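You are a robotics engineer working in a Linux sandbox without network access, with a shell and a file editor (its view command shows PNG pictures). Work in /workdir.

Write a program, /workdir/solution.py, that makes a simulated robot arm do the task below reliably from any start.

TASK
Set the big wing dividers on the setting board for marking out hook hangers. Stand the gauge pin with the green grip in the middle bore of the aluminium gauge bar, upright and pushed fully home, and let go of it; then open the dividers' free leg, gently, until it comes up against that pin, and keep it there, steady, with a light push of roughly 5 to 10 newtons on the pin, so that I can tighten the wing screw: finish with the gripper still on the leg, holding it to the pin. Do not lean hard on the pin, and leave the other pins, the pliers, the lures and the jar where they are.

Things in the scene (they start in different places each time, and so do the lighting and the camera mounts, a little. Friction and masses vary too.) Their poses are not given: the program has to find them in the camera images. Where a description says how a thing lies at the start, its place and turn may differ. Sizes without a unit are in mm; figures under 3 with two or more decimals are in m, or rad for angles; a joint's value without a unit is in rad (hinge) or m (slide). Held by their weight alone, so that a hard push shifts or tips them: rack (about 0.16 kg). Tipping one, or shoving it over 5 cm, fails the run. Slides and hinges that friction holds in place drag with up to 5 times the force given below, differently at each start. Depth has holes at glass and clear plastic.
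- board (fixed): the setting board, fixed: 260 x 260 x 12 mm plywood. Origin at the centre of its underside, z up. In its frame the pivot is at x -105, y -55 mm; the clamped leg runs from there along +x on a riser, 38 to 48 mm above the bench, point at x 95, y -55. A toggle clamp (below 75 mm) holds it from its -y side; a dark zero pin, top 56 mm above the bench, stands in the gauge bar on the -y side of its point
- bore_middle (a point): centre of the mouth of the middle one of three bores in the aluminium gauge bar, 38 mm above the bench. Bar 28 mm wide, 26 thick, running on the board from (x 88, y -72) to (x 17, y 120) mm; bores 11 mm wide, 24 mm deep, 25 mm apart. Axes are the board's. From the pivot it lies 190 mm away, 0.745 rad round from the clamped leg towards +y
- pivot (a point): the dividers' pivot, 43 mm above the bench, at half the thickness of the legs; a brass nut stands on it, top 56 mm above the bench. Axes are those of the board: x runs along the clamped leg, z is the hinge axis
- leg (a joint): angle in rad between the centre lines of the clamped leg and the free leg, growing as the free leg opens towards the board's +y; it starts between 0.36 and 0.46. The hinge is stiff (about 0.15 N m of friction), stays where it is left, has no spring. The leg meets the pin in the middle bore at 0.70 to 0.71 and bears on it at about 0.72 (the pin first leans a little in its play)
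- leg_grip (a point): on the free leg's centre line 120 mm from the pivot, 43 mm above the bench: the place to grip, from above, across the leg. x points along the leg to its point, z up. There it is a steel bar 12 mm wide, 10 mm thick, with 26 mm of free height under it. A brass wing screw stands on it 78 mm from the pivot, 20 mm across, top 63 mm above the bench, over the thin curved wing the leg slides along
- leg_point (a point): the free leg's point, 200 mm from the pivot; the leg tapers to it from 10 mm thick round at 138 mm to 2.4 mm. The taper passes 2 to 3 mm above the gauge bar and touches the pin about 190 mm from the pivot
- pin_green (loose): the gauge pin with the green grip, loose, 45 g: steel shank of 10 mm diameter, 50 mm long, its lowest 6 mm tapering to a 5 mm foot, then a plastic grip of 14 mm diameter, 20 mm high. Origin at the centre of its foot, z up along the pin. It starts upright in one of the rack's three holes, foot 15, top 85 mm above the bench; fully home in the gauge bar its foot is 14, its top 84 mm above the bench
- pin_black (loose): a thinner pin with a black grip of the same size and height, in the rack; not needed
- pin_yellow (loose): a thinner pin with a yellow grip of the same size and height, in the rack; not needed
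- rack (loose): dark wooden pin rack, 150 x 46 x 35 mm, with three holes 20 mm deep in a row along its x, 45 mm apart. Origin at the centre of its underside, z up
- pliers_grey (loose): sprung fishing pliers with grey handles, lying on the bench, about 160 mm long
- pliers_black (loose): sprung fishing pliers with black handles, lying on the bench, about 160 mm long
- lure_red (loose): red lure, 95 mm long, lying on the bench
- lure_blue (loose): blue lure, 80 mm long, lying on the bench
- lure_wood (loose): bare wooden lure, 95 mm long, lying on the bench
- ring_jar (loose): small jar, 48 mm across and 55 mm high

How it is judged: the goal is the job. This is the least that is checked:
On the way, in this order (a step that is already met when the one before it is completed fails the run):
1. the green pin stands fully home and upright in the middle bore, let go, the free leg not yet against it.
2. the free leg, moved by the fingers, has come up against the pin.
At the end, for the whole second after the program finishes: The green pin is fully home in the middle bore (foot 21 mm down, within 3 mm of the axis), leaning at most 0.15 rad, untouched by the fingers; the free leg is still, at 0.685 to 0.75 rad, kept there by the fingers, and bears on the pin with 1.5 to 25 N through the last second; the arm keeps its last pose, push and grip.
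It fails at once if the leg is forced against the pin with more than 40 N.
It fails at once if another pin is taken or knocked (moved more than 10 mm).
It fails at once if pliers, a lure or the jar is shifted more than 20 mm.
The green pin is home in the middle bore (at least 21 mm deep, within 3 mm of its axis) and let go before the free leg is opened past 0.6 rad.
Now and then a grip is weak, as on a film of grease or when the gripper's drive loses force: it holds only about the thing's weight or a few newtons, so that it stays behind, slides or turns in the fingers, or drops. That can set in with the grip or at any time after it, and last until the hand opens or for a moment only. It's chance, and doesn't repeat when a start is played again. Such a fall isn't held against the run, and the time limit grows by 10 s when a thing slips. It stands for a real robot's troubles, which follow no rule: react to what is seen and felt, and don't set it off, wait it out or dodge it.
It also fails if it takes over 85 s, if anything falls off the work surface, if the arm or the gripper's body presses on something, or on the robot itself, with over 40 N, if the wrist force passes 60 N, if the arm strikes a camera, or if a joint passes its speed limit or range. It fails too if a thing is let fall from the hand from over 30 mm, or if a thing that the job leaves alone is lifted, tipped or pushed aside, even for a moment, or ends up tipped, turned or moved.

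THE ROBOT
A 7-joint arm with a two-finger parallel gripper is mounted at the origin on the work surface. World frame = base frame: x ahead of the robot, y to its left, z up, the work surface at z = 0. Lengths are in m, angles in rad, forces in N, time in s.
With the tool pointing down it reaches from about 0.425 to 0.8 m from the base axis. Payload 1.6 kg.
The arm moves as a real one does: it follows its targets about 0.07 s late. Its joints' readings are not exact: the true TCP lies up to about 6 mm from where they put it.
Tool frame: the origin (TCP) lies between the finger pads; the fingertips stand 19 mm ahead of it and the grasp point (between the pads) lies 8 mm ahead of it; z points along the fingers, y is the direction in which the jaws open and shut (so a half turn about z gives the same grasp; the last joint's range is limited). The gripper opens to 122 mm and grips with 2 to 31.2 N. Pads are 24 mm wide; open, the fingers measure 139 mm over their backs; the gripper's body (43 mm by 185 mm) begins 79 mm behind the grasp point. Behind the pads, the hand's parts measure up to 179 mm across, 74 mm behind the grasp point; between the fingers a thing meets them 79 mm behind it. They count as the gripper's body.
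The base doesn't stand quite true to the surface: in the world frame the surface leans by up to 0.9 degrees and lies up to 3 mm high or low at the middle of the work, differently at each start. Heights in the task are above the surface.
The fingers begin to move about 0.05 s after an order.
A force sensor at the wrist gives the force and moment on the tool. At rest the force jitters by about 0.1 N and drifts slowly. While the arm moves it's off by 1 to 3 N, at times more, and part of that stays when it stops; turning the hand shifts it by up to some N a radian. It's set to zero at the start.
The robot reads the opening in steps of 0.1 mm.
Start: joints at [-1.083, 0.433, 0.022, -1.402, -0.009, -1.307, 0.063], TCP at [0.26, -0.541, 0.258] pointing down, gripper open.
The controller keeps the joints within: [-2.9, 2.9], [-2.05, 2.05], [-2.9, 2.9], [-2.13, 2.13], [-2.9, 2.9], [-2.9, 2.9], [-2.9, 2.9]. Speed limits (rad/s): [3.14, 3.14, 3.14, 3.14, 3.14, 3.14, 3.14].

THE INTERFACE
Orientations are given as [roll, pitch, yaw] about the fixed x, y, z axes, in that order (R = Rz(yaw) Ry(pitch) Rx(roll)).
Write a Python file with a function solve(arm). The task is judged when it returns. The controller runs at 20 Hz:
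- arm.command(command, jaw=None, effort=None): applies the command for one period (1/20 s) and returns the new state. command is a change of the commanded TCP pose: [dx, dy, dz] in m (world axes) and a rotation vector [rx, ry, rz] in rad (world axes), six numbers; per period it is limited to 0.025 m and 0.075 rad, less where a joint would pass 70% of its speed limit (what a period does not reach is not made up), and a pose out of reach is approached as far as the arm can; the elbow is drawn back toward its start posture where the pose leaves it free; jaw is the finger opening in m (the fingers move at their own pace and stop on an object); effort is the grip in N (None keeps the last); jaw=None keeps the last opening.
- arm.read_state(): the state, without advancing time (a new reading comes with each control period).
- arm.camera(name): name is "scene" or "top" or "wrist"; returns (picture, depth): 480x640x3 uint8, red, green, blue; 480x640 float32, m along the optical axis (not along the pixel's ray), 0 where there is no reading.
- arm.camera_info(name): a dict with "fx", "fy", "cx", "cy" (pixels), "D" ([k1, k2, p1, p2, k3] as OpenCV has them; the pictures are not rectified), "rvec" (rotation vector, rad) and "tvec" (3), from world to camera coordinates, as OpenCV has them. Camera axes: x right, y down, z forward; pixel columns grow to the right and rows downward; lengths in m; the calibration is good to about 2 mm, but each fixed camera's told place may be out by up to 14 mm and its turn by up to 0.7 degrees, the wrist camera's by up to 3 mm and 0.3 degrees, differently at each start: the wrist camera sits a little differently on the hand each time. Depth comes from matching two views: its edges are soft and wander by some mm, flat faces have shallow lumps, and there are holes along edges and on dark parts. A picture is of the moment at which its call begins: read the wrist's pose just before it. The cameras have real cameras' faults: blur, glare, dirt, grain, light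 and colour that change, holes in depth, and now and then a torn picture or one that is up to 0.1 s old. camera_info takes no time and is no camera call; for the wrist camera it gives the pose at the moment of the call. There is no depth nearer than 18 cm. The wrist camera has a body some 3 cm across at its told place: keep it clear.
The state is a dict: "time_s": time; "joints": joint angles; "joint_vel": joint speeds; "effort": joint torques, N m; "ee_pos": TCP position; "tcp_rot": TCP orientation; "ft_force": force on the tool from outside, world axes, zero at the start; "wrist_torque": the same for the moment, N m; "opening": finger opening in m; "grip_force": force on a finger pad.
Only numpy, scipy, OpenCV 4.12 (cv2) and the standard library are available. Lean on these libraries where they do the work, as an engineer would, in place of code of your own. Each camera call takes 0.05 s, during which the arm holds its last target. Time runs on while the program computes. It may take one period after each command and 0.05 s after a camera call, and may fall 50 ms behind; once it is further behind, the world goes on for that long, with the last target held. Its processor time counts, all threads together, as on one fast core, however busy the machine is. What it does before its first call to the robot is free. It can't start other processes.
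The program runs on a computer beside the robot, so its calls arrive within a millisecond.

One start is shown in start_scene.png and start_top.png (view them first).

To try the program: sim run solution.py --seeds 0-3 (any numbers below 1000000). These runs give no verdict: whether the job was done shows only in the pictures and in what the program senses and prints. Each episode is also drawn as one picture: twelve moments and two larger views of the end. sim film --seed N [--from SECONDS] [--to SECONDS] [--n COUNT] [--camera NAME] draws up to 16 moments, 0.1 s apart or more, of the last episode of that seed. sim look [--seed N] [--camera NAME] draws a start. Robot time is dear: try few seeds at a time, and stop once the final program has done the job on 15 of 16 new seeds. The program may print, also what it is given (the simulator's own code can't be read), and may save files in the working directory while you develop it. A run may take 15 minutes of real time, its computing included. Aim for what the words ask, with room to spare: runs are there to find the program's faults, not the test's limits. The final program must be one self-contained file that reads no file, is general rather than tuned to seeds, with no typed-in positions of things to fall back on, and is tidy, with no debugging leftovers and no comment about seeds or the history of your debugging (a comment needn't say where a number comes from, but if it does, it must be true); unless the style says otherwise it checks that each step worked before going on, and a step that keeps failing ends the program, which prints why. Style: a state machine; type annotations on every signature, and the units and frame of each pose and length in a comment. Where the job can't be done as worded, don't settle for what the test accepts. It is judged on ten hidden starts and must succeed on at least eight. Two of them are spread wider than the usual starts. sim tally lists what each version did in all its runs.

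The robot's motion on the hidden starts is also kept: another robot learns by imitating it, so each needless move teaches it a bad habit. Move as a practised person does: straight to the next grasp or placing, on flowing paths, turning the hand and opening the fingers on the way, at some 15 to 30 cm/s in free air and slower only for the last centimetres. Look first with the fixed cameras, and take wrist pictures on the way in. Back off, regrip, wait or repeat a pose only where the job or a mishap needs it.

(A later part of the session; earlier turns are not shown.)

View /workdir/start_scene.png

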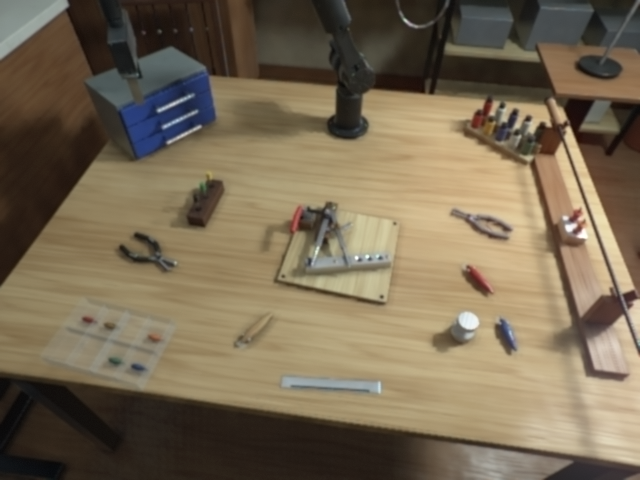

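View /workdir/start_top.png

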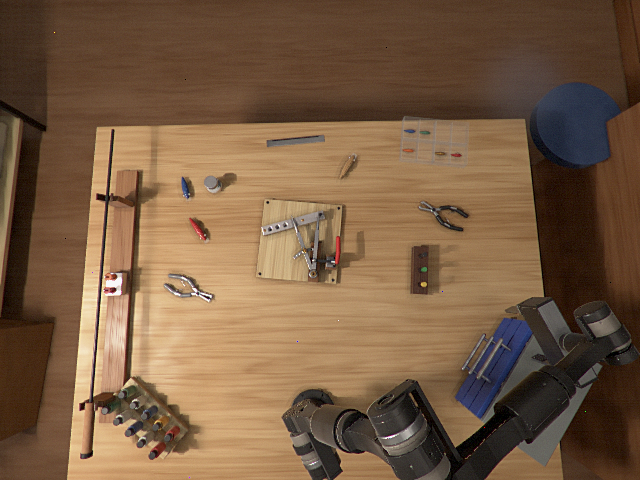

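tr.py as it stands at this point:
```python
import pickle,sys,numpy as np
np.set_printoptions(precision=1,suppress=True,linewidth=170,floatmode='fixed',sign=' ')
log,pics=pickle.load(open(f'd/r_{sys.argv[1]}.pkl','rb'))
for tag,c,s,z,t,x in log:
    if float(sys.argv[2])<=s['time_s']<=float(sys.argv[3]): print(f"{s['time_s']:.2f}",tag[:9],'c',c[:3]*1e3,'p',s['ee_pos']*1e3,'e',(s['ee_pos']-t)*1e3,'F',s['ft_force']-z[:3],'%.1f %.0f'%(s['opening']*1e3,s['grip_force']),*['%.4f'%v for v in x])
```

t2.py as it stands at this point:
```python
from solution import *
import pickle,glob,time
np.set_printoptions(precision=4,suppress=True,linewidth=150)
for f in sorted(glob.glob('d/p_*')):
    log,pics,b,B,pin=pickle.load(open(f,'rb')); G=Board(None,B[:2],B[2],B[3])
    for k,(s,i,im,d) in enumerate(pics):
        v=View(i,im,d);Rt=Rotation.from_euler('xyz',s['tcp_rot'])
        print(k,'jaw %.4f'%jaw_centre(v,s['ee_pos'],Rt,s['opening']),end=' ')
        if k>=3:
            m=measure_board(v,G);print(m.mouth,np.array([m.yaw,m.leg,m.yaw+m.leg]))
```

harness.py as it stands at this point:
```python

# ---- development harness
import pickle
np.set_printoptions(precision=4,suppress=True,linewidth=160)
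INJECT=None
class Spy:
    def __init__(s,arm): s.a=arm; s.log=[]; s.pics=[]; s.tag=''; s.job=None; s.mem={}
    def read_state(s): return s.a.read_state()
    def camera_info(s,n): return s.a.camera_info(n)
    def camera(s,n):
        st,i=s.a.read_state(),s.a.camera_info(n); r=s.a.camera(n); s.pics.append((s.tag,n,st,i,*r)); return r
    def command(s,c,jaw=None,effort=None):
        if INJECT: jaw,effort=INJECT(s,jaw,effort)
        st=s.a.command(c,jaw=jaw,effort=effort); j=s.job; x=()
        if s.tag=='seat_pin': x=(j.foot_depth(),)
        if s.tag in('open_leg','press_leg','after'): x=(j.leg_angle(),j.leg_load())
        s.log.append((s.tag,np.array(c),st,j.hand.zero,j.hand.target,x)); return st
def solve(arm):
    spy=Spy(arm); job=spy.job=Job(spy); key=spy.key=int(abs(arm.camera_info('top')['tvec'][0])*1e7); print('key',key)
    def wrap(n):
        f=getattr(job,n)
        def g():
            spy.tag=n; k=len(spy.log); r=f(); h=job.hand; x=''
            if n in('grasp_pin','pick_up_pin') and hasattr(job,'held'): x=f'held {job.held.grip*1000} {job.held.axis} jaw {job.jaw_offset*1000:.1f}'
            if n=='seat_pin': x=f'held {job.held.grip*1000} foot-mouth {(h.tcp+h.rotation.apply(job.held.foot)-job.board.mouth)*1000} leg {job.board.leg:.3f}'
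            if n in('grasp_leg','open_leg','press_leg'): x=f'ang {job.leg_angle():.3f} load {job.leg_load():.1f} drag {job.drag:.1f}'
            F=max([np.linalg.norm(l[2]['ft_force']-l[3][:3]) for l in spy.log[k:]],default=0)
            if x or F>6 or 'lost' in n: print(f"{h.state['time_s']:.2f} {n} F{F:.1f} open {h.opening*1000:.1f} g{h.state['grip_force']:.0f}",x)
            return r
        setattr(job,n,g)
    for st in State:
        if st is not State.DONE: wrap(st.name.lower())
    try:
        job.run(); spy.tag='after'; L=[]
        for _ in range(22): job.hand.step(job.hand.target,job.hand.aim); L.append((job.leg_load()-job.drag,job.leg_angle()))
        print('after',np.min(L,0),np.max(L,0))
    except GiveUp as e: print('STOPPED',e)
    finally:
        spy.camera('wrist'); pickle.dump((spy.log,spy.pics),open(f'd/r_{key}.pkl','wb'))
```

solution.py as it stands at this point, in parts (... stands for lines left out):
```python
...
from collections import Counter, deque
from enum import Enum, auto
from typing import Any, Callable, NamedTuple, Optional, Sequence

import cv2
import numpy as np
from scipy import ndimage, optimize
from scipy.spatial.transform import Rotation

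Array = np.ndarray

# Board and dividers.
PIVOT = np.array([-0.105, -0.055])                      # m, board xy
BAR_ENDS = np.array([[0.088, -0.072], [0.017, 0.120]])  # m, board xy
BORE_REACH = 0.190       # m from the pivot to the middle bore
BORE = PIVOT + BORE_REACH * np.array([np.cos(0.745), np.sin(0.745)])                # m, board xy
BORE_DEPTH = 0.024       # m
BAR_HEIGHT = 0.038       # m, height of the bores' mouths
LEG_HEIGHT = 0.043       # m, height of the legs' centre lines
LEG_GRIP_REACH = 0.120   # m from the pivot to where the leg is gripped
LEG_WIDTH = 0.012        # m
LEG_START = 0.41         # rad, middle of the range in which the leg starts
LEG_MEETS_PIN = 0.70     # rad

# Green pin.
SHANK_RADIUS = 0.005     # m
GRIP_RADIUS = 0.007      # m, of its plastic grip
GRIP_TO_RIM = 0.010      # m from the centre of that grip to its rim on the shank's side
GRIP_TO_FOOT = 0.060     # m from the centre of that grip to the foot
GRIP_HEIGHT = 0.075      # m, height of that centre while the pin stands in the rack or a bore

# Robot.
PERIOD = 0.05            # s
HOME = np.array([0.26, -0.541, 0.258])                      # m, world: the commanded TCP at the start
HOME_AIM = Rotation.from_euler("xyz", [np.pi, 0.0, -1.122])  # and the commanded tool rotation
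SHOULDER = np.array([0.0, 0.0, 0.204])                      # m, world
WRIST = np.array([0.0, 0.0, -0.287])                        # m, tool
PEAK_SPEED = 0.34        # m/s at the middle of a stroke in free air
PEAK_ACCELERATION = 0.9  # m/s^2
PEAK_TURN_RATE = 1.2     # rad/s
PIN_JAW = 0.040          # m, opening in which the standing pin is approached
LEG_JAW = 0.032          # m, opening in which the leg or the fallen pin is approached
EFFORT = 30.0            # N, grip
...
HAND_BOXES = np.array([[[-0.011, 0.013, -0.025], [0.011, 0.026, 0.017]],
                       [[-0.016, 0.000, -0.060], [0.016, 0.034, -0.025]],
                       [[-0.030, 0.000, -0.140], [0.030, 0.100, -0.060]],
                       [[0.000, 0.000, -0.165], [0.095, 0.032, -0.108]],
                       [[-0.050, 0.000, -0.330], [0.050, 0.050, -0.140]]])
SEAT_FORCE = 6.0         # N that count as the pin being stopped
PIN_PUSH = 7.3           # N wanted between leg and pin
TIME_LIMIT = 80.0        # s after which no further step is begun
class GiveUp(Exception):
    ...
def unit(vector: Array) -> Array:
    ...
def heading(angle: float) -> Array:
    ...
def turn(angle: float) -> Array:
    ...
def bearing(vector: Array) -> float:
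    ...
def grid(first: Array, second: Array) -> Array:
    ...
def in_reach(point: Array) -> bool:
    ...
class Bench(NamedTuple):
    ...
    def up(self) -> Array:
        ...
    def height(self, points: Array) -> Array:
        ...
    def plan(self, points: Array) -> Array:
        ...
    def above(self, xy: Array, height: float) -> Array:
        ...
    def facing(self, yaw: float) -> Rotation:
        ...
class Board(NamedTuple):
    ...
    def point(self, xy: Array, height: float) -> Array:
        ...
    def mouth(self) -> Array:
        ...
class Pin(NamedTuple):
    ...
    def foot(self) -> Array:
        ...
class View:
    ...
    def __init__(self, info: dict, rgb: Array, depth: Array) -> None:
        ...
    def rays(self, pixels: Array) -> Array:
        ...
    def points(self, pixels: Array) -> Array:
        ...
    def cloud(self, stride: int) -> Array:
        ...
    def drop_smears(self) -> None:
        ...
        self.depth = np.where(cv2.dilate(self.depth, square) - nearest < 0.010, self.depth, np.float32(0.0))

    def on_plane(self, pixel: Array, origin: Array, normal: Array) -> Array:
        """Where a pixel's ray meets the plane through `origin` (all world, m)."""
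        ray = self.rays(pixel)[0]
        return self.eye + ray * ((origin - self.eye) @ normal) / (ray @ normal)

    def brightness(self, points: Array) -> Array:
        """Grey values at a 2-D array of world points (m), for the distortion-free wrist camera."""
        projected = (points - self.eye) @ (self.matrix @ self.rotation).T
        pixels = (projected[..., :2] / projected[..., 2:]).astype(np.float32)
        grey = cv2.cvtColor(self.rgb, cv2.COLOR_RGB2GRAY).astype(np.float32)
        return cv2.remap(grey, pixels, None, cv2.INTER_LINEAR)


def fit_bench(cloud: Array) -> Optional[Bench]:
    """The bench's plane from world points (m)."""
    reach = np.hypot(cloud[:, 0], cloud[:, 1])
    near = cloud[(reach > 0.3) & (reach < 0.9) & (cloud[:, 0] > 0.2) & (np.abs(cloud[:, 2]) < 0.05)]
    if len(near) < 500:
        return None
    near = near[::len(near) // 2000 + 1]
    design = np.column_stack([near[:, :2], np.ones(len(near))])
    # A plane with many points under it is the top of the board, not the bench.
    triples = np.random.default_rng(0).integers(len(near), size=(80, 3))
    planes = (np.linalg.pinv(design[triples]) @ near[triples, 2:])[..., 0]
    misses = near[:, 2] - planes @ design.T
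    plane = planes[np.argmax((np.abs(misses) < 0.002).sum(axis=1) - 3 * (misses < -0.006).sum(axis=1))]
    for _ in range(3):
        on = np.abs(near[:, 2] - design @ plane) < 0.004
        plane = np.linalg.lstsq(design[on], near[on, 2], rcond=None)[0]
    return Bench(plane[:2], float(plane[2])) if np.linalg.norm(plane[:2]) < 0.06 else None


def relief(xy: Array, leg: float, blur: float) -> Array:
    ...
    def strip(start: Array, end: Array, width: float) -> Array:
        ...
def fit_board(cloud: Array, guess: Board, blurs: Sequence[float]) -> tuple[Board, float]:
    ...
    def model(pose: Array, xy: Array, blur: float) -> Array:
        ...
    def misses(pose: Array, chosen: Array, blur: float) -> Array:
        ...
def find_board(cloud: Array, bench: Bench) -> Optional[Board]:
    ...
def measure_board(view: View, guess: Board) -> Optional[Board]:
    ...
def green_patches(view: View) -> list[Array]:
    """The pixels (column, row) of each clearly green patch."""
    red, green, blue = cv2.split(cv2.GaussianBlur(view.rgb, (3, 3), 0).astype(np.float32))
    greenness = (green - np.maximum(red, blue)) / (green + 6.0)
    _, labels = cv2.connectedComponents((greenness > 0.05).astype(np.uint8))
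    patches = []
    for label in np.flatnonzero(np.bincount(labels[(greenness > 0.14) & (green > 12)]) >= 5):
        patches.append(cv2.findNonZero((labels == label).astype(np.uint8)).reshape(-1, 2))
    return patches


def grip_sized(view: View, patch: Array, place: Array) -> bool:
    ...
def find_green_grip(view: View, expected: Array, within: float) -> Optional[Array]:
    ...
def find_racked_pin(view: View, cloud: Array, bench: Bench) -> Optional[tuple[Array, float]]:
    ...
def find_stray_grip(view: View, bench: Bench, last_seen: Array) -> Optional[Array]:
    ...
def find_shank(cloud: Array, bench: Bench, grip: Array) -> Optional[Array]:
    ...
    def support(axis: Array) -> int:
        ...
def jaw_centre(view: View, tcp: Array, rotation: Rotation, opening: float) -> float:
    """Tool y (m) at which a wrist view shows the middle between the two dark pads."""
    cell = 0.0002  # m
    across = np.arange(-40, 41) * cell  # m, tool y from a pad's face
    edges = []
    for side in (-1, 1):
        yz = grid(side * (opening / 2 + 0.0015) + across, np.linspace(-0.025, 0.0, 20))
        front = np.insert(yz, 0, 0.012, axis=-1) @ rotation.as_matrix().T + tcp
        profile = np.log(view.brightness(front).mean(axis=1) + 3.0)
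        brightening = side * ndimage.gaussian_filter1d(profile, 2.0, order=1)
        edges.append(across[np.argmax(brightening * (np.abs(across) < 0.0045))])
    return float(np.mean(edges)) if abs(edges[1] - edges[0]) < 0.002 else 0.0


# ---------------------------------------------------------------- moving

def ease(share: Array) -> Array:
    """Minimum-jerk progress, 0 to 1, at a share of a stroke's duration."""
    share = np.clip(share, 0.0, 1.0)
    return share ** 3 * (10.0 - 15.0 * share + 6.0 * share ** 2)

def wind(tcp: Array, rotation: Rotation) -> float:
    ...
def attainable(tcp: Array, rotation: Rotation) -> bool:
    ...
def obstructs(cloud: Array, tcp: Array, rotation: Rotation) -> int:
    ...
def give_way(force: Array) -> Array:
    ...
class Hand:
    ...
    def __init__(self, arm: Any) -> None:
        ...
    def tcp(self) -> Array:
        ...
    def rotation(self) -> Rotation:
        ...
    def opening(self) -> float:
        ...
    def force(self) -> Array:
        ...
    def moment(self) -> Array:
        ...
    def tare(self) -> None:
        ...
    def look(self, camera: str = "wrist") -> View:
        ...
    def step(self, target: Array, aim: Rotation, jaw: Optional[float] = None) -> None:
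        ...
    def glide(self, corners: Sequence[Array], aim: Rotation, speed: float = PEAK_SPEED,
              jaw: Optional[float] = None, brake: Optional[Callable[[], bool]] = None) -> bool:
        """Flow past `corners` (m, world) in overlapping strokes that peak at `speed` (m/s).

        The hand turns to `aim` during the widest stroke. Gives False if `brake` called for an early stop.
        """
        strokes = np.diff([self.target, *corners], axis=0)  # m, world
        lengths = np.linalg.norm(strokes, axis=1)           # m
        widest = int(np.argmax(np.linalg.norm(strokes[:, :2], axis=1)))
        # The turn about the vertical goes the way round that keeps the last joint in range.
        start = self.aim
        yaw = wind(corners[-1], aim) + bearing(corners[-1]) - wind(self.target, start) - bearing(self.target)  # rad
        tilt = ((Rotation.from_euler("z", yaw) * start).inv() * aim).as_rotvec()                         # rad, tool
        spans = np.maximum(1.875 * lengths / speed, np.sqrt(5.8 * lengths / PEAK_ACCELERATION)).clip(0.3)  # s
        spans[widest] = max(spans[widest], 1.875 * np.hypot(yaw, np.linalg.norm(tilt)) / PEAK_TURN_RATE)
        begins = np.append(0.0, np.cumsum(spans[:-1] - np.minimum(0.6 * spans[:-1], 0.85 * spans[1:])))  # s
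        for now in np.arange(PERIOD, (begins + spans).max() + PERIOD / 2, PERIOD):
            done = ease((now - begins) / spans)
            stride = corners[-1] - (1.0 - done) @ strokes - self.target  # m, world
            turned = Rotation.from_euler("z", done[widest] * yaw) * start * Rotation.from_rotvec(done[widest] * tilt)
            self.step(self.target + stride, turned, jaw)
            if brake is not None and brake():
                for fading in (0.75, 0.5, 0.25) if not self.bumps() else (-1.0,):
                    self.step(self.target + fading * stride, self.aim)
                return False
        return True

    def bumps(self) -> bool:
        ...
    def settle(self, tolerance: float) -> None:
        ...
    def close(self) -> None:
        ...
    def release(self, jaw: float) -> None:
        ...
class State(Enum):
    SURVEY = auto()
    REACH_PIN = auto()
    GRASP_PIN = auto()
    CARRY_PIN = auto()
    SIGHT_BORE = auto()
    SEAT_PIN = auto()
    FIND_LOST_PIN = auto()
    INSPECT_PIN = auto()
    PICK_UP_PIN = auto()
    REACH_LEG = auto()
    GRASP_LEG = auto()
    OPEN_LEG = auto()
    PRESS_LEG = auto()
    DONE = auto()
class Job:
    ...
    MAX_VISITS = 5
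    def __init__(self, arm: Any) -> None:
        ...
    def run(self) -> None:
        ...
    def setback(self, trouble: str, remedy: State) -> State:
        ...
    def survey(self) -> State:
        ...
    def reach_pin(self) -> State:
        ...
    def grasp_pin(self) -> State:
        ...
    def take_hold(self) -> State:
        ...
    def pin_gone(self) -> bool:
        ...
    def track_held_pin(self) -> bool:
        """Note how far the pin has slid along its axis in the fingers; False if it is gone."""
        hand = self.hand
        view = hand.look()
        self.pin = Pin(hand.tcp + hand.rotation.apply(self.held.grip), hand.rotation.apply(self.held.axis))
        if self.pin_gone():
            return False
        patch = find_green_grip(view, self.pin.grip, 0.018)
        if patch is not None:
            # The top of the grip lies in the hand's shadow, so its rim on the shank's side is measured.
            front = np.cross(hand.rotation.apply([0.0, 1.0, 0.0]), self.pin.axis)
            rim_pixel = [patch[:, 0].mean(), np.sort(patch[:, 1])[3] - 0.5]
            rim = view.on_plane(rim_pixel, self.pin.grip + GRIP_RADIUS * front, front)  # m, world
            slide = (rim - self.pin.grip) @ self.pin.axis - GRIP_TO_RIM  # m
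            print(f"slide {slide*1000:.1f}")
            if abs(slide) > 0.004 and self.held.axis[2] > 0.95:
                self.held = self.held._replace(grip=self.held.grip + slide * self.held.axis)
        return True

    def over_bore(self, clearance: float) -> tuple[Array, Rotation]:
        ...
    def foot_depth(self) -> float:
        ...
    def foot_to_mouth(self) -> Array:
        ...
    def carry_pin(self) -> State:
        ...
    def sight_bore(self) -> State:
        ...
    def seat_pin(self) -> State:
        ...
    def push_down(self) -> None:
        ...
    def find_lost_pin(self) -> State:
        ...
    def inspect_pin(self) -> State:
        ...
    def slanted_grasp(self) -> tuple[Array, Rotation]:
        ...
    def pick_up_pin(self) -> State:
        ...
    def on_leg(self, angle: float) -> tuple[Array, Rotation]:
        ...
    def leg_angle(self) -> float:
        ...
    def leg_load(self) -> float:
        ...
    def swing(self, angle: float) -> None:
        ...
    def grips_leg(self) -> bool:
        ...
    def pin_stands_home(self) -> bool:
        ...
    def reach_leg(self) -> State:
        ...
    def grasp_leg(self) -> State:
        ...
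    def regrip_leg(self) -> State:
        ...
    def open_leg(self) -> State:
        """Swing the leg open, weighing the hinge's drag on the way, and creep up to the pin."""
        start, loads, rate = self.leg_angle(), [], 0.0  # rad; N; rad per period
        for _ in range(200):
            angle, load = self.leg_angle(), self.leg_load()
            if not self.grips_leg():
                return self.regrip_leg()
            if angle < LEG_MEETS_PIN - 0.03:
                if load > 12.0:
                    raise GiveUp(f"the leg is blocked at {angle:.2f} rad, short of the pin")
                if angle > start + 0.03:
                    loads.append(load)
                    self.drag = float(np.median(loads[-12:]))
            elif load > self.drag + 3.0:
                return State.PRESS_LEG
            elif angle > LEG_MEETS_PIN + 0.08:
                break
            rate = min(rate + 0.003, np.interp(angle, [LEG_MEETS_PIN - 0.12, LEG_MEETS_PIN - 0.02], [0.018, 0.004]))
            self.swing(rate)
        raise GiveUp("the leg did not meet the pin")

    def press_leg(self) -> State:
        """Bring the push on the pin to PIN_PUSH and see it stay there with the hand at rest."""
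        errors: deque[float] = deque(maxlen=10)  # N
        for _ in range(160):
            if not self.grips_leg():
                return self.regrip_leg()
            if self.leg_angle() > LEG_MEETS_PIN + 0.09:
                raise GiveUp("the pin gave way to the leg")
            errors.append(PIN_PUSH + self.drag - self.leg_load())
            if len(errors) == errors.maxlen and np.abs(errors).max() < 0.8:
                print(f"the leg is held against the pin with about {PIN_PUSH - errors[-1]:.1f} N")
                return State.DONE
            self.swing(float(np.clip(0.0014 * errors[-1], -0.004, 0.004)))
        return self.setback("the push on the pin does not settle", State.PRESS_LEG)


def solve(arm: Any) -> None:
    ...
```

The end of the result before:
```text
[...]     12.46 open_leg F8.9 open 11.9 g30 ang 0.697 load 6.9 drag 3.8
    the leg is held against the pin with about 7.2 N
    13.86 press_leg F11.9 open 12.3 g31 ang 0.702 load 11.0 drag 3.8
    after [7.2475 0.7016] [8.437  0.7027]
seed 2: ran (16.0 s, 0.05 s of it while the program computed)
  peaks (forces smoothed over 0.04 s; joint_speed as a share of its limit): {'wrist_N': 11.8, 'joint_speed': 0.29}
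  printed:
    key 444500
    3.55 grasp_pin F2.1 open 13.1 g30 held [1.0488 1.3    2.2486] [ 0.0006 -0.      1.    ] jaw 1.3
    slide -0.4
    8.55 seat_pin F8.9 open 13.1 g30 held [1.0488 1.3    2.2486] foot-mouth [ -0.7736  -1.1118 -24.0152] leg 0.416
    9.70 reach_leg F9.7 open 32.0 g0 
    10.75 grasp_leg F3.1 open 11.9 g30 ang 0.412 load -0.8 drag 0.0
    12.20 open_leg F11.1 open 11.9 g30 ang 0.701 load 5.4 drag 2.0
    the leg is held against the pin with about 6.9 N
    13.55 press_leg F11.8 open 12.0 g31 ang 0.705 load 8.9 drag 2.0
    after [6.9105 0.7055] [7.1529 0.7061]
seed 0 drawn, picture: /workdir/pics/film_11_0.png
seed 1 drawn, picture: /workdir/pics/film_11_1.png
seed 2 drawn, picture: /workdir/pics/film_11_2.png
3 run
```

```bash
cd /workdir; cat > v4.py <<'E'
from solution import *
import pickle,glob,sys
rows=[]
for k in sys.argv[1:]:
    log,pics=pickle.load(open(f'd/r_{k}.pkl','rb'));r=[]
    for tag,n,s,i,im,d in [p for p in pics if p[0] in('grasp_pin','carry_pin','seat_pin')][:3]:
        c=im[225:325,275:350];f=cv2.GaussianBlur(c.astype('f4'),(0,0),.8)+3
        g=np.log(f[...,1]/f[...,0])
        a=cv2.applyColorMap(np.clip((g+.8)/1.6*255,0,255).astype('u1'),cv2.COLORMAP_TURBO)
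        r+=[cv2.resize(x,None,fx=4,fy=4,interpolation=0) for x in (np.clip(c[...,::-1]*(230/np.percentile(c,98)),0,255).astype('u1'),a)]
        if tag=='carry_pin' and len(sys.argv)<5: print(k,[(y,*im[y,310:315].mean(0).astype(int).tolist()) for y in range(262,316,4)])
    rows.append(np.hstack(r))
cv2.imwrite('pics/m.png',np.vstack(rows))
E
python3 v4.py 320143 35848 444500; python3 tr.py 444500 6.2 13.6 | awk 'NR%2'
```

View /workdir/pics/m.png

```text
320143 [(262, 136, 104, 85), (266, 139, 104, 84), (270, 132, 98, 77), (274, 115, 85, 60), (278, 70, 61, 34), (282, 67, 58, 32), (286, 62, 56, 31), (290, 28, 38, 21), (294, 13, 28, 15), (298, 9, 26, 15), (302, 13, 27, 14), (306, 11, 24, 14), (310, 14, 23, 13), (314, 198, 143, 98)]
35848 [(262, 36, 26, 18), (266, 35, 25, 17), (270, 34, 24, 16), (274, 34, 23, 15), (278, 24, 35, 11), (282, 24, 36, 12), (286, 23, 36, 11), (290, 21, 36, 13), (294, 17, 24, 9), (298, 15, 22, 4), (302, 15, 20, 4), (306, 15, 15, 2), (310, 14, 10, 0), (314, 39, 30, 17)]
444500 [(262, 91, 70, 54), (266, 90, 69, 51), (270, 87, 65, 49), (274, 73, 62, 42), (278, 53, 62, 36), (282, 51, 60, 35), (286, 50, 57, 33), (290, 35, 55, 31), (294, 26, 40, 24), (298, 15, 20, 18), (302, 15, 16, 17), (306, 16, 17, 17), (310, 17, 15, 17), (314, 153, 114, 74)]
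6.20 carry_pin c [ 0.6  5.3  0.1] p [ 564.0  187.1  164.8] e [-2.4  1.2  2.0] F [ 0.4  1.0 -0.9] 13.1 30
6.30 carry_pin c [ 0.4  3.6 -0.4] p [ 565.8  197.1  163.7] e [-1.8  1.5  0.8] F [ 0.7  0.2 -0.6] 13.1 30
6.40 carry_pin c [ 0.2  2.1 -4.2] p [ 567.0  204.1  161.4] e [-1.3  2.2  0.9] F [-0.8  0.2  0.0] 13.1 30
6.50 carry_pin c [ 0.1  1.0 -6.7] p [ 568.8  206.7  153.1] e [ 0.2  1.2  2.8] F [-0.0 -0.1  0.2] 13.1 30
6.60 carry_pin c [ 0.0  0.2 -4.8] p [ 571.6  208.3  140.6] e [ 2.8  1.3  3.3] F [ 0.7 -0.5 -1.1] 13.1 30
6.70 carry_pin c [-0.0  0.0 -0.7] p [ 569.2  207.0  130.4] e [ 0.4 -0.3  0.7] F [ 0.3  0.8 -1.8] 13.1 30
6.85 sight_bor c [ 0.0  0.0  0.0] p [ 569.2  206.7  128.8] e [ 0.5 -0.6 -0.2] F [ 0.3  0.2  0.0] 13.1 30
7.00 sight_bor c [-0.0 -0.0 -0.4] p [ 569.3  207.5  128.7] e [ 0.5  0.2 -0.3] F [-0.3  0.1  0.0] 13.1 30
7.10 sight_bor c [-0.5 -0.2 -3.8] p [ 569.2  207.4  127.4] e [ 0.7  0.2  0.8] F [-0.2  0.1  0.9] 13.1 30
7.20 sight_bor c [-0.5 -0.3 -4.6] p [ 568.7  207.3  119.6] e [ 1.2  0.7  1.6] F [ 0.2 -0.3  0.1] 13.1 30
7.30 sight_bor c [-0.2 -0.1 -1.3] p [ 566.3  206.5  110.4] e [-0.2  0.3  0.2] F [ 0.0 -0.2 -0.1] 13.1 30
7.40 seat_pin c [ 0.0  0.0 -0.8] p [ 564.5  205.5  107.7] e [-1.9 -0.5 -1.0] F [-1.1 -0.3 -0.2] 13.1 30 -0.0075
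7.50 seat_pin c [ 0.0  0.0 -1.2] p [ 566.4  206.3  107.0] e [ 0.0  0.3 -0.6] F [-0.1 -0.0 -0.2] 13.1 30 -0.0068
7.60 seat_pin c [ 0.0  0.0 -1.6] p [ 567.0  206.7  105.1] e [ 0.6  0.6  0.3] F [-0.0 -0.2  0.5] 13.1 30 -0.0056
7.70 seat_pin c [ 0.0  0.0 -1.6] p [ 566.5  206.5  101.6] e [ 0.1  0.4  0.1] F [-0.4  0.1 -0.3] 13.1 30 -0.0026
7.80 seat_pin c [ 0.0  0.0 -1.6] p [ 566.5  206.4  100.2] e [ 0.1  0.3  1.8] F [-1.2 -0.0  5.6] 13.1 30 0.0003
7.90 seat_pin c [-0.1 -0.1 -1.8] p [ 564.7  205.1   94.8] e [-1.7 -1.0 -1.0] F [-2.0 -1.4  1.0] 13.1 30 0.0031
8.00 seat_pin c [-0.0  0.0 -2.4] p [ 565.1  204.9   91.5] e [-1.2 -1.2 -0.4] F [-1.3 -0.7  1.0] 13.1 30 0.0072
8.10 seat_pin c [ 0.0  0.0 -2.5] p [ 565.0  205.0   86.6] e [-1.2 -1.1 -0.5] F [-0.9 -1.1  1.4] 13.1 30 0.0118
8.20 seat_pin c [-0.1 -0.0 -1.7] p [ 565.1  205.0   81.6] e [-1.1 -1.2 -0.4] F [-1.7 -1.4  0.5] 13.1 30 0.0166
8.30 seat_pin c [-0.0 -0.0 -0.9] p [ 565.1  204.9   78.6] e [-1.0 -1.1 -1.0] F [-2.2 -0.8  0.3] 13.1 30 0.0211
8.40 seat_pin c [-0.1 -0.0 -0.9] p [ 565.2  205.0   77.1] e [-0.8 -1.0 -0.6] F [-2.1 -1.3  0.5] 13.1 30 0.0229
8.50 seat_pin c [-0.2 -0.1 -0.9] p [ 565.5  205.1   76.8] e [-0.3 -0.9  0.9] F [-3.6 -2.0  5.7] 13.1 30 0.0239
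8.65 reach_leg c [ 0.1 -0.3  1.1] p [ 565.7  205.1   76.7] e [ 0.3 -0.6  2.2] F [-4.3 -2.0  8.4] 13.1 30
8.75 reach_leg c [ 0.0  0.0  0.0] p [ 567.5  207.2   75.5] e [ 1.9  2.1 -1.3] F [ 0.4  0.2 -0.6] 25.1 0
8.85 reach_leg c [-0.0 -0.0  1.8] p [ 566.0  207.6   75.4] e [ 0.4  2.5 -1.6] F [-0.6 -0.2  0.4] 31.2 0
8.95 reach_leg c [-0.0 -0.1  6.0] p [ 562.4  206.4   76.4] e [-3.3  1.3 -6.5] F [-1.1 -0.1 -0.6] 31.9 0
9.05 reach_leg c [-0.5 -0.9  7.5] p [ 560.7  204.1   85.7] e [ -4.9  -0.7 -10.5] F [-1.0 -1.0 -0.1] 32.0 0
9.15 reach_leg c [-2.4 -4.0  3.9] p [ 564.1  204.5  103.1] e [ 0.3  2.8 -6.8] F [ 2.2 -0.5  0.1] 32.0 0
9.25 reach_leg c [-4.3 -7.2 -1.6] p [ 561.0  198.8  114.2] e [ 3.0  6.8 -0.7] F [ 0.6  1.8  0.9] 32.0 0
9.35 reach_leg c [-5.3 -8.8 -3.7] p [ 552.7  183.0  112.3] e [ 4.1  6.4  2.4] F [ 0.9  0.6  1.7] 32.0 0
9.45 reach_leg c [-4.8 -8.0 -3.4] p [ 541.9  164.5  104.8] e [ 3.8  5.4  2.2] F [ 0.6  0.3  0.6] 32.0 0
9.55 reach_leg c [-3.1 -5.2 -2.2] p [ 530.9  147.4   98.2] e [ 1.8  3.1  1.9] F [ 0.5 -0.4 -1.2] 32.0 0
9.65 reach_leg c [-1.1 -1.7 -0.7] p [ 526.2  134.8   94.2] e [ 2.3 -0.8  1.5] F [ 0.4 -1.4  0.5] 32.0 0
9.80 grasp_leg c [ 0.0  0.0 -0.1] p [ 524.2  128.5   92.2] e [ 1.7 -4.9  0.5] F [-0.4  0.2  0.1] 32.0 0
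9.90 grasp_leg c [ 0.0  0.0 -1.8] p [ 523.8  134.9   91.7] e [ 1.3  1.5  0.9] F [-0.8  1.4  0.3] 32.0 0
10.00 grasp_leg c [ 0.0  0.0 -4.1] p [ 523.3  138.6   90.2] e [ 0.8  5.1  4.2] F [-1.3  2.0  1.5] 32.0 0
10.10 grasp_leg c [ 0.0  0.1 -5.4] p [ 523.8  135.4   82.3] e [ 1.3  1.8  5.3] F [-0.2  0.9  0.3] 32.0 0
10.20 grasp_leg c [ 0.0  0.0 -5.1] p [ 522.6  134.1   70.2] e [ 0.1  0.4  4.1] F [-1.6  0.5  0.3] 32.0 0
10.30 grasp_leg c [ 0.0  0.0 -3.4] p [ 522.3  134.2   59.0] e [-0.3  0.4  2.3] F [-0.1  1.1 -0.7] 32.0 0
10.40 grasp_leg c [ 0.0  0.0 -1.1] p [ 522.0  134.4   51.8] e [-0.6  0.6  0.7] F [-1.2  1.6 -0.3] 32.0 0
10.50 grasp_leg c [ 0.0  0.0  0.0] p [ 522.1  134.5   49.5] e [-0.5  0.7 -0.2] F [-0.9  1.7  0.2] 32.0 0
10.60 grasp_leg c [ 0.0  0.0  0.0] p [ 522.2  134.1   49.3] e [-0.4  0.3 -0.4] F [ 0.1 -0.1  0.3] 27.8 0
10.70 grasp_leg c [ 0.0  0.0  0.0] p [ 522.2  133.2   49.2] e [-0.3 -0.6 -0.5] F [ 1.6 -1.4  0.3] 11.9 29
10.80 open_leg c [-0.1  0.4  0.0] p [ 522.2  133.3   49.2] e [-0.4 -0.4 -0.5] F [ 0.3 -0.6  0.9] 11.9 30 0.4122 -0.7742
10.90 open_leg c [-0.3  1.0  0.0] p [ 522.2  133.3   49.2] e [-0.2 -1.5 -0.5] F [ 0.4 -0.3  1.1] 11.9 30 0.4124 0.6004
11.00 open_leg c [-0.5  1.7  0.0] p [ 522.2  133.3   49.2] e [ 0.5 -3.9 -0.6] F [ 0.5 -0.7  0.9] 11.9 30 0.4124 0.5287
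11.10 open_leg c [-0.6  2.1  0.1] p [ 522.1  133.8   49.2] e [ 1.4 -7.2 -0.6] F [-1.4  0.1  2.5] 11.9 30 0.4124 1.9857
11.20 open_leg c [-0.8  2.0  0.3] p [ 520.1  141.5   49.1] e [ 0.7 -3.7 -0.8] F [-1.9 -1.2  8.5] 11.9 30 0.4480 1.9890
11.30 open_leg c [-0.9  2.0  0.4] p [ 518.6  145.9   49.1] e [ 1.0 -3.3 -1.5] F [-2.8 -1.8  9.9] 11.9 30 0.5079 1.7034
11.40 open_leg c [-1.0  1.9  0.4] p [ 517.8  148.0   49.2] e [ 2.0 -5.0 -2.2] F [-0.9 -0.9  7.2] 11.9 30 0.5293 2.1060
11.50 open_leg c [-1.0  1.9  0.3] p [ 515.6  153.6   49.3] e [ 1.7 -3.3 -2.9] F [-1.3 -1.1  5.9] 11.9 30 0.5636 2.2306
11.60 open_leg c [-0.8  1.4  0.3] p [ 513.8  157.4   49.4] e [ 1.8 -3.2 -3.4] F [ 0.0 -1.4  4.1] 11.9 30 0.6121 2.0770
11.70 open_leg c [-0.6  1.0  0.1] p [ 512.2  160.6   49.5] e [ 1.7 -2.5 -3.8] F [ 0.6 -0.9  1.9] 11.9 30 0.6403 2.2516
11.80 open_leg c [-0.3  0.6  0.0] p [ 510.9  163.1   49.6] e [ 1.3 -1.8 -3.8] F [ 1.1 -1.6 -0.7] 11.9 30 0.6699 1.8854
11.90 open_leg c [-0.2  0.4 -0.1] p [ 510.1  164.6   49.7] e [ 1.1 -1.3 -3.7] F [ 2.8 -1.5 -4.1] 11.9 30 0.6875 2.4646
12.00 open_leg c [-0.2  0.5 -0.2] p [ 509.8  165.1   49.7] e [ 1.2 -1.7 -3.4] F [ 4.3 -1.7 -7.0] 11.9 30 0.6977 2.7206
12.10 open_leg c [-0.1  0.5 -0.4] p [ 509.7  165.2   49.8] e [ 1.4 -2.5 -2.8] F [ 5.6 -1.4 -9.0] 11.9 30 0.6991 3.3601
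12.20 open_leg c [-0.1  0.5 -0.4] p [ 509.6  165.4   49.8] e [ 1.5 -3.3 -2.1] F [ 5.7 -2.6 -9.1] 11.9 30 0.7005 4.6168
12.30 press_leg c [-0.1  0.5 -0.4] p [ 509.5  165.5   49.8] e [ 1.7 -4.2 -1.4] F [ 5.9 -3.0 -9.6] 11.9 30 0.7022 5.8584
12.40 press_leg c [-0.1  0.5 -0.4] p [ 509.5  165.6   49.8] e [ 1.9 -5.0 -0.6] F [ 5.8 -3.5 -9.1] 11.9 30 0.7030 6.6063
12.50 press_leg c [-0.1  0.4 -0.4] p [ 509.4  165.7   49.8] e [ 2.1 -5.9  0.1] F [ 5.9 -4.2 -9.1] 11.9 30 0.7036 7.2776
12.60 press_leg c [-0.0  0.3 -0.4] p [ 509.4  165.7   49.8] e [ 2.3 -6.4  0.9] F [ 5.6 -4.4 -9.0] 11.9 30 0.7041 7.9031
12.70 press_leg c [-0.0  0.2 -0.4] p [ 509.4  165.7   49.8] e [ 2.3 -6.9  1.6] F [ 5.7 -4.8 -8.6] 11.9 30 0.7046 8.1356
12.80 press_leg c [-0.0  0.2 -0.4] p [ 509.4  165.8   49.8] e [ 2.3 -7.3  2.4] F [ 5.6 -4.6 -8.9] 11.9 30 0.7047 8.3695
12.90 press_leg c [-0.0  0.2 -0.4] p [ 509.3  165.8   49.8] e [ 2.3 -7.6  3.2] F [ 4.8 -5.0 -9.4] 12.0 30 0.7052 8.3867
13.00 press_leg c [ 0.0  0.1 -0.4] p [ 509.3  165.8   49.8] e [ 2.4 -8.0  4.0] F [ 5.1 -5.3 -8.2] 12.0 30 0.7053 8.8211
13.10 press_leg c [-0.0  0.1 -0.3] p [ 509.3  165.8   49.7] e [ 2.3 -8.2  4.7] F [ 4.4 -5.3 -5.4] 12.0 30 0.7053 8.4805
13.20 press_leg c [-0.1  0.1 -0.2] p [ 509.3  165.8   49.7] e [ 2.4 -8.5  5.2] F [ 4.1 -5.6 -4.0] 12.0 31 0.7052 8.5779
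13.30 press_leg c [-0.1  0.1 -0.1] p [ 509.3  165.8   49.7] e [ 2.5 -8.7  5.5] F [ 3.8 -5.5 -3.0] 12.0 31 0.7055 8.5211
13.40 press_leg c [-0.0  0.1 -0.1] p [ 509.3  165.8   49.6] e [ 2.6 -8.8  5.7] F [ 4.0 -5.9 -2.6] 12.0 31 0.7053 8.7904
13.50 press_leg c [-0.1  0.1 -0.1] p [ 509.3  165.8   49.6] e [ 2.7 -9.0  5.8] F [ 4.1 -5.9 -2.2] 12.0 31 0.7053 8.6682
13.60 after c [ 0.0  0.0  0.0] p [ 509.3  165.8   49.6] e [ 2.8 -9.2  5.9] F [ 4.1 -6.0 -1.9] 12.0 31 0.7054 8.8584
```

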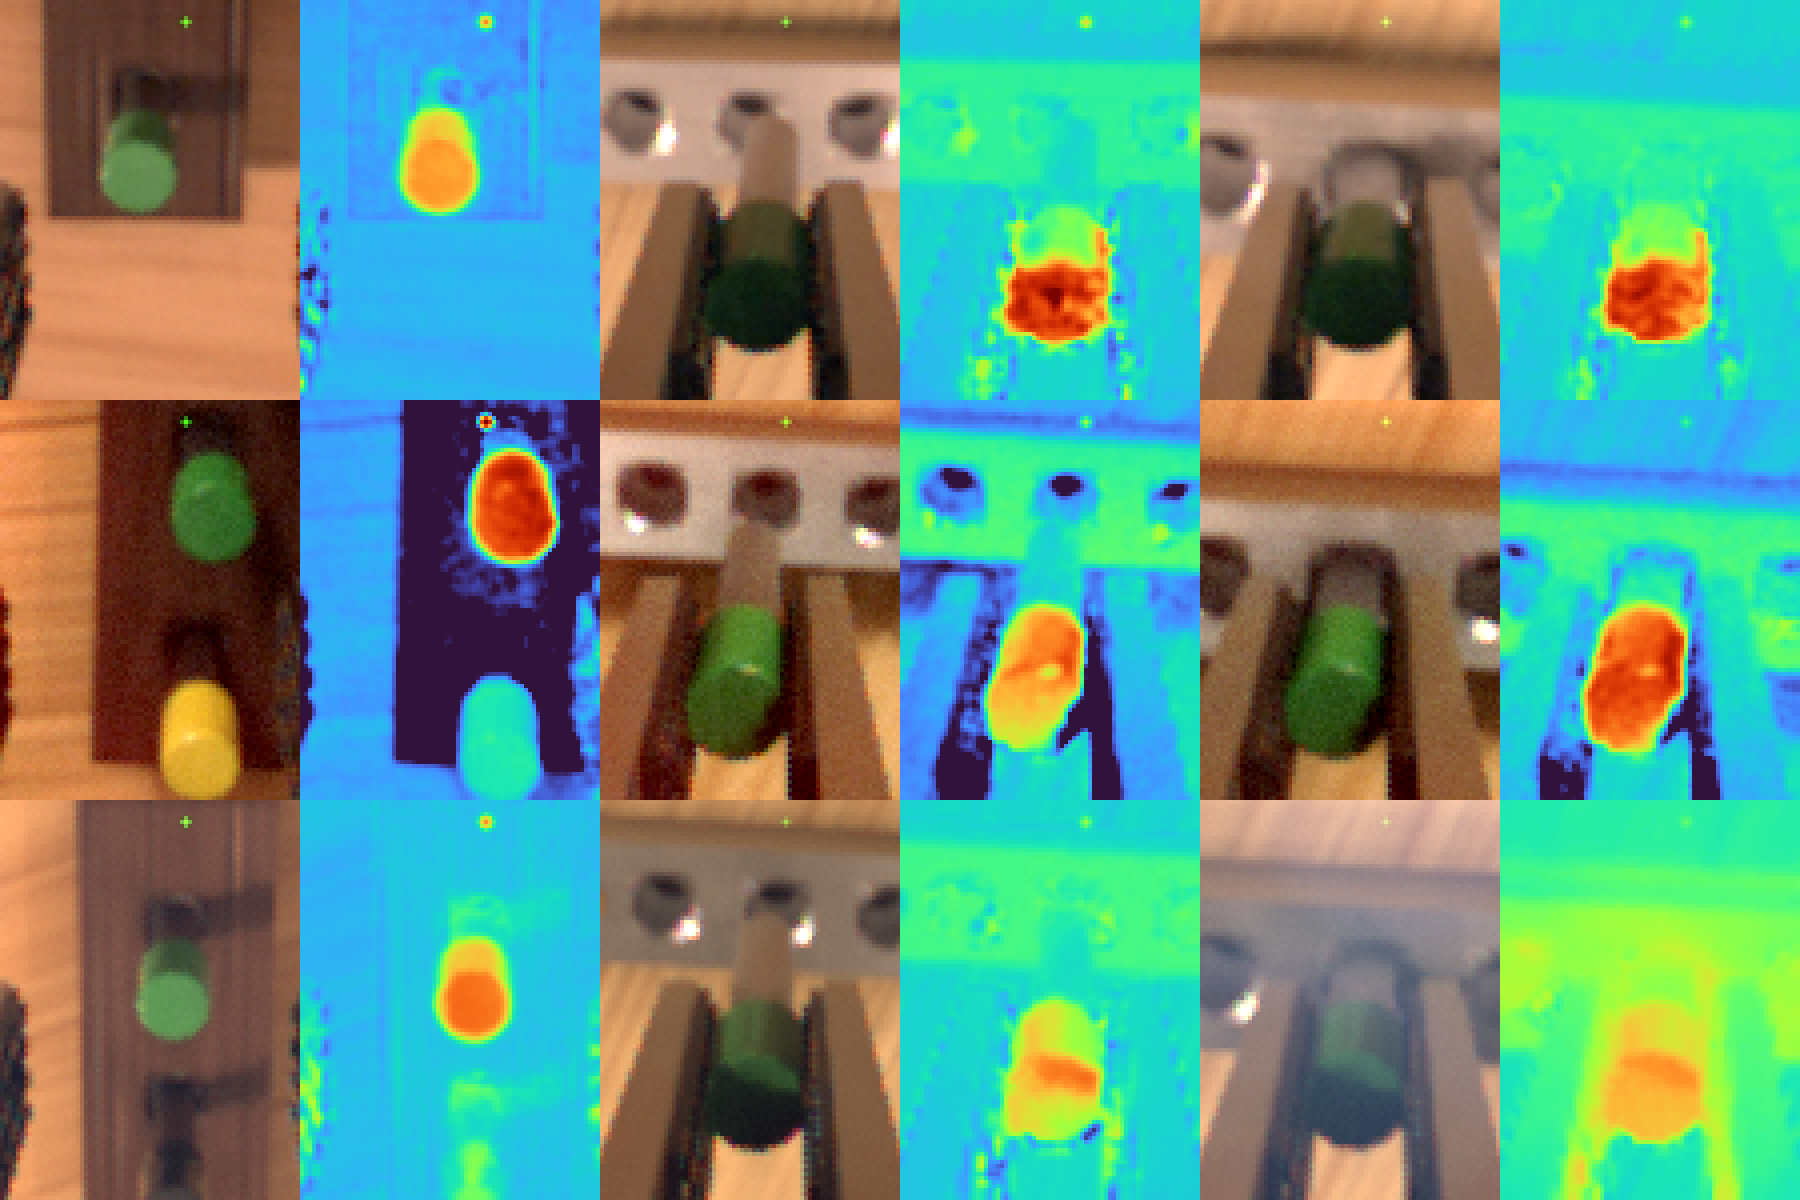

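```bash
cd /workdir; cat > ed.py <<'E'
s=open('solution.py').read()
def rep(a,b):
    global s
    assert s.count(a)==1,a
    s=s.replace(a,b)
def between(a,b,new):
    global s
    i=s.index(a);j=s.index(b,i);s=s[:i]+new+s[j:]
def save():
    open('solution.py','w').write(s);open('dev.py','w').write(s+open('harness.py').read())
E
python3 - <<'E'
from ed import *
between('    def brightness','def fit_bench','''    def brightening(self, points: Array, channel: int) -> Array:
        """Rise in log brightness from row to row of a 2-D array of world points (m); wrist camera only."""
        projected = (points - self.eye) @ (self.matrix @ self.rotation).T
        pixels = (projected[..., :2] / projected[..., 2:]).astype(np.float32)
        values = cv2.remap(self.rgb[..., channel].astype(np.float32), pixels, None, cv2.INTER_LINEAR)
        return ndimage.gaussian_filter1d(np.log(values.mean(axis=1) + 0.2 * values.mean() + 1.0), 2.0, order=1)


''')
between('        profile = np.log(view.br','        edges.append','''        brightening = side * view.brightening(front, GREEN)
''')
rep('Array = np.ndarray\n','Array = np.ndarray\nRED, GREEN = 0, 1        # channels of a picture\n')
rep('''# ---------------------------------------------------------------- moving''','''def pin_slide(view: View, pin: Pin, side: Array) -> float:
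    """How far (m) the held pin is seen to be moved towards its foot from `pin` (world).

    In the hand's shadow the grip's colour is unsure, so this goes by the far edge of its top,
    dark against the wood between the pads. `side` is tool y in the world frame.
    """
    slides = np.arange(-0.016, 0.016, 0.0004)  # m
    edge = pin.grip - GRIP_TO_TOP * pin.axis - GRIP_RADIUS * np.cross(side, pin.axis)  # m, world
    brightening = view.brightening(edge + grid(slides, np.linspace(-0.002, 0.002, 7)) @ [pin.axis, side], RED)
    return float(slides[np.argmax(brightening)]) if brightening.max() > 0.04 else 0.0


# ---------------------------------------------------------------- moving''')
rep("GRIP_TO_RIM = 0.010      # m from the centre of that grip to its rim on the shank's side","GRIP_TO_TOP = 0.010      # m from the centre of that grip to its top")
between('''        patch = find_green_grip(view, self.pin.grip, 0.018)''','        return True','''        if self.held.axis[2] > 0.95:  # the top of a pin held aslant does not show between the pads
            slide = pin_slide(view, self.pin, hand.rotation.apply([0.0, 1.0, 0.0]))
            if abs(slide) > 0.003:
                self.held = self.held._replace(grip=self.held.grip + slide * self.held.axis)
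''')
rep("np.maximum(red, blue)","np.maximum(red, 0.92 * blue)")
rep("rate + 0.003","rate + 0.002")
rep("[0.018, 0.004]","[0.016, 0.004]")
between('''        """Bring the push on''','''        for _ in range(160)''','''        """Bring the push on the pin to about PIN_PUSH and see it stay there with the hand at rest.

        At rest the hinge may carry all of its drag or none, so half of it is allowed for.
        """
        errors: deque[float] = deque(maxlen=10)  # N
''')
rep("PIN_PUSH + self.drag -","PIN_PUSH + self.drag / 2 -")
rep("self.drag + 3.0","self.drag + 2.5")
h=open('harness.py').read()
h=h.replace("job.leg_load()-job.drag,","job.leg_load(),").replace("class Spy","_ps=pin_slide\ndef pin_slide(*a):\n    r=_ps(*a); print(f'slide {r*1e3:.1f}',end=' '); return r\nclass Spy")
open('harness.py','w').write(h)
save()
E
python3 t2.py | grep -o 'jaw [-0-9.]*' | tr '\n' ' '; sim run dev.py --seeds 0,3,4,5,6,7
```

```text
jaw 0.0018 jaw 0.0017 jaw 0.0000 jaw 0.0017 jaw 0.0017 jaw 0.0016 jaw 0.0017 jaw -0.0005 jaw 0.0000 jaw -0.0013 jaw -0.0012 jaw -0.0012 jaw -0.0012 jaw -0.0011 jaw 0.0013 jaw 0.0013 jaw 0.0013 jaw 0.0013 jaw 0.0013 jaw 0.0000 jaw 0.0000 seed 0: ran (17.9 s, 0.05 s of it while the program computed)
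  peaks (forces smoothed over 0.04 s; joint_speed as a share of its limit): {'wrist_N': 13.29, 'joint_speed': 0.2}
  printed:
    key 320143
    3.75 grasp_pin F2.1 open 13.2 g30 held [0.9831 1.7    2.0549] [0.0009 0.     1.    ] jaw 1.7
    slide 0.0 slide 0.0 the pin stopped 2 mm below the mouth; going to SIGHT_BORE
    8.45 seat_pin F9.6 open 13.1 g30 held [0.9831 1.7    2.0549] foot-mouth [ 3.5326  0.5061 16.6472] leg 0.442
    slide 0.0 10.50 seat_pin F6.9 open 13.1 g30 held [0.9831 1.7    2.0549] foot-mouth [ -0.5448  -0.9821 -25.4658] leg 0.437
    11.70 reach_leg F7.4 open 32.0 g0 
    12.95 grasp_leg F2.8 open 11.9 g30 ang 0.433 load -0.9 drag 0.0
    14.35 open_leg F9.2 open 11.9 g30 ang 0.701 load 5.1 drag 2.2
    the leg is held against the pin with about 7.1 N
    15.45 press_leg F9.3 open 12.0 g31 ang 0.705 load 8.1 drag 2.2
    after [8.3035 0.7046] [9.1685 0.7057]
seed 3: ran (15.95 s)
  peaks (forces smoothed over 0.04 s; joint_speed as a share of its limit): {'wrist_N': 16.99, 'joint_speed': 0.39}
  printed:
    key 310281
    3.75 grasp_pin F1.5 open 13.2 g30 held [0.5369 0.8    2.0607] [-0.0006 -0.      1.    ] jaw 0.8
    slide 0.0 slide 0.0 8.40 seat_pin F6.7 open 13.2 g30 held [0.5369 0.8    2.0607] foot-mouth [  0.3336  -1.4598 -24.1343] leg 0.359
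    9.60 reach_leg F8.1 open 32.0 g0 
    10.65 grasp_leg F3.8 open 11.9 g30 ang 0.358 load -0.4 drag 0.0
    12.60 open_leg F9.1 open 11.9 g30 ang 0.702 load 4.4 drag 1.8
    the leg is held against the pin with about 7.2 N
    13.50 press_leg F10.0 open 11.9 g30 ang 0.706 load 8.2 drag 1.8
    after [8.1867 0.7062] [9.8082 0.708 ]
seed 4: ran (16.35 s)
  peaks (forces smoothed over 0.04 s; joint_speed as a share of its limit): {'wrist_N': 11.06, 'joint_speed': 0.3}
  printed:
    key 205729
    4.65 grasp_pin F2.2 open 13.8 g30 held [-0.826  2.     1.655] [-0.0001  0.      1.    ] jaw 2.0
    slide 0.0 slide 0.0 8.80 seat_pin F6.9 open 13.5 g30 held [-0.826  2.     1.655] foot-mouth [  0.1204   0.9223 -24.4429] leg 0.410
    10.00 reach_leg F7.6 open 32.0 g0 
    11.15 grasp_leg F4.0 open 11.9 g30 ang 0.407 load 0.4 drag 0.0
    12.85 open_leg F11.2 open 11.9 g30 ang 0.701 load 4.0 drag 1.2
    the leg is held against the pin with about 6.8 N
    13.90 press_leg F11.2 open 11.9 g30 ang 0.705 load 7.4 drag 1.2
    after [7.3693 0.7046] [7.7261 0.7052]
seed 5: ran (17.15 s, 0.05 s of it while the program computed)
  peaks (forces smoothed over 0.04 s; joint_speed as a share of its limit): {'wrist_N': 12.08, 'joint_speed': 0.25}
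  printed:
    key 247388
    3.50 grasp_pin F2.1 open 13.1 g30 held [0.4623 0.     2.6743] [-0.0002 -0.      1.    ] jaw 0.0
    slide 0.0 slide 0.0 8.75 seat_pin F7.6 open 13.1 g30 held [0.4623 0.     2.6743] foot-mouth [ -0.3209   0.1275 -24.1442] leg 0.358
    9.95 reach_leg F8.7 open 32.0 g0 
    11.00 grasp_leg F2.8 open 11.9 g30 ang 0.365 load 0.2 drag 0.0
    12.90 open_leg F12.8 open 11.9 g30 ang 0.724 load 5.4 drag 2.7
    the leg is held against the pin with about 7.5 N
    14.70 press_leg F13.8 open 12.6 g31 ang 0.729 load 8.9 drag 2.7
    after [8.8    0.7285] [8.9796 0.729 ]
seed 6: ran (16.2 s)
  peaks (forces smoothed over 0.04 s; joint_speed as a share of its limit): {'wrist_N': 12.37, 'joint_speed': 0.51}
  printed:
    key 518380
    4.10 grasp_pin F2.0 open 13.2 g30 held [1.5415 1.6    1.5797] [0.002 0.    1.   ] jaw 1.6
    slide 0.0 slide 0.0 9.05 seat_pin F11.3 open 13.2 g30 held [1.5415 1.6    1.5797] foot-mouth [ -0.7568  -1.8226 -22.0144] leg 0.452
    10.20 reach_leg F11.3 open 32.0 g0 
    11.30 grasp_leg F3.4 open 11.9 g30 ang 0.452 load 0.1 drag 0.0
    12.70 open_leg F9.7 open 11.9 g30 ang 0.703 load 3.8 drag 1.1
    the leg is held against the pin with about 7.0 N
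    13.75 press_leg F11.5 open 11.9 g30 ang 0.707 load 7.6 drag 1.1
    after [7.272  0.7073] [8.1818 0.708 ]
seed 7: ran (16.45 s)
  peaks (forces smoothed over 0.04 s; joint_speed as a share of its limit): {'wrist_N': 11.26, 'joint_speed': 0.33}
  printed:
    key 332704
    3.65 grasp_pin F1.7 open 13.2 g30 held [ 0.6892 -0.2     2.2202] [ 0.0004 -0.      1.    ] jaw -0.2
    slide 0.0 slide 0.0 8.75 seat_pin F8.1 open 13.2 g30 held [ 0.6892 -0.2     2.2202] foot-mouth [  0.1786  -0.8941 -24.1004] leg 0.381
    9.95 reach_leg F8.7 open 32.0 g0 
    11.05 grasp_leg F2.9 open 11.9 g30 ang 0.382 load -0.3 drag 0.0
    12.80 open_leg F11.5 open 11.9 g30 ang 0.708 load 5.5 drag 2.5
    the leg is held against the pin with about 6.8 N
    14.00 press_leg F11.5 open 12.0 g31 ang 0.711 load 8.0 drag 2.5
    after [7.7    0.7109] [8.1505 0.7113]
seed 0 drawn, picture: /workdir/pics/film_17_0.png
seed 3 drawn, picture: /workdir/pics/film_17_3.png
seed 4 drawn, picture: /workdir/pics/film_17_4.png
seed 5 drawn, picture: /workdir/pics/film_17_5.png
seed 6 drawn, picture: /workdir/pics/film_17_6.png
seed 7 drawn, picture: /workdir/pics/film_17_7.png
6 run
```

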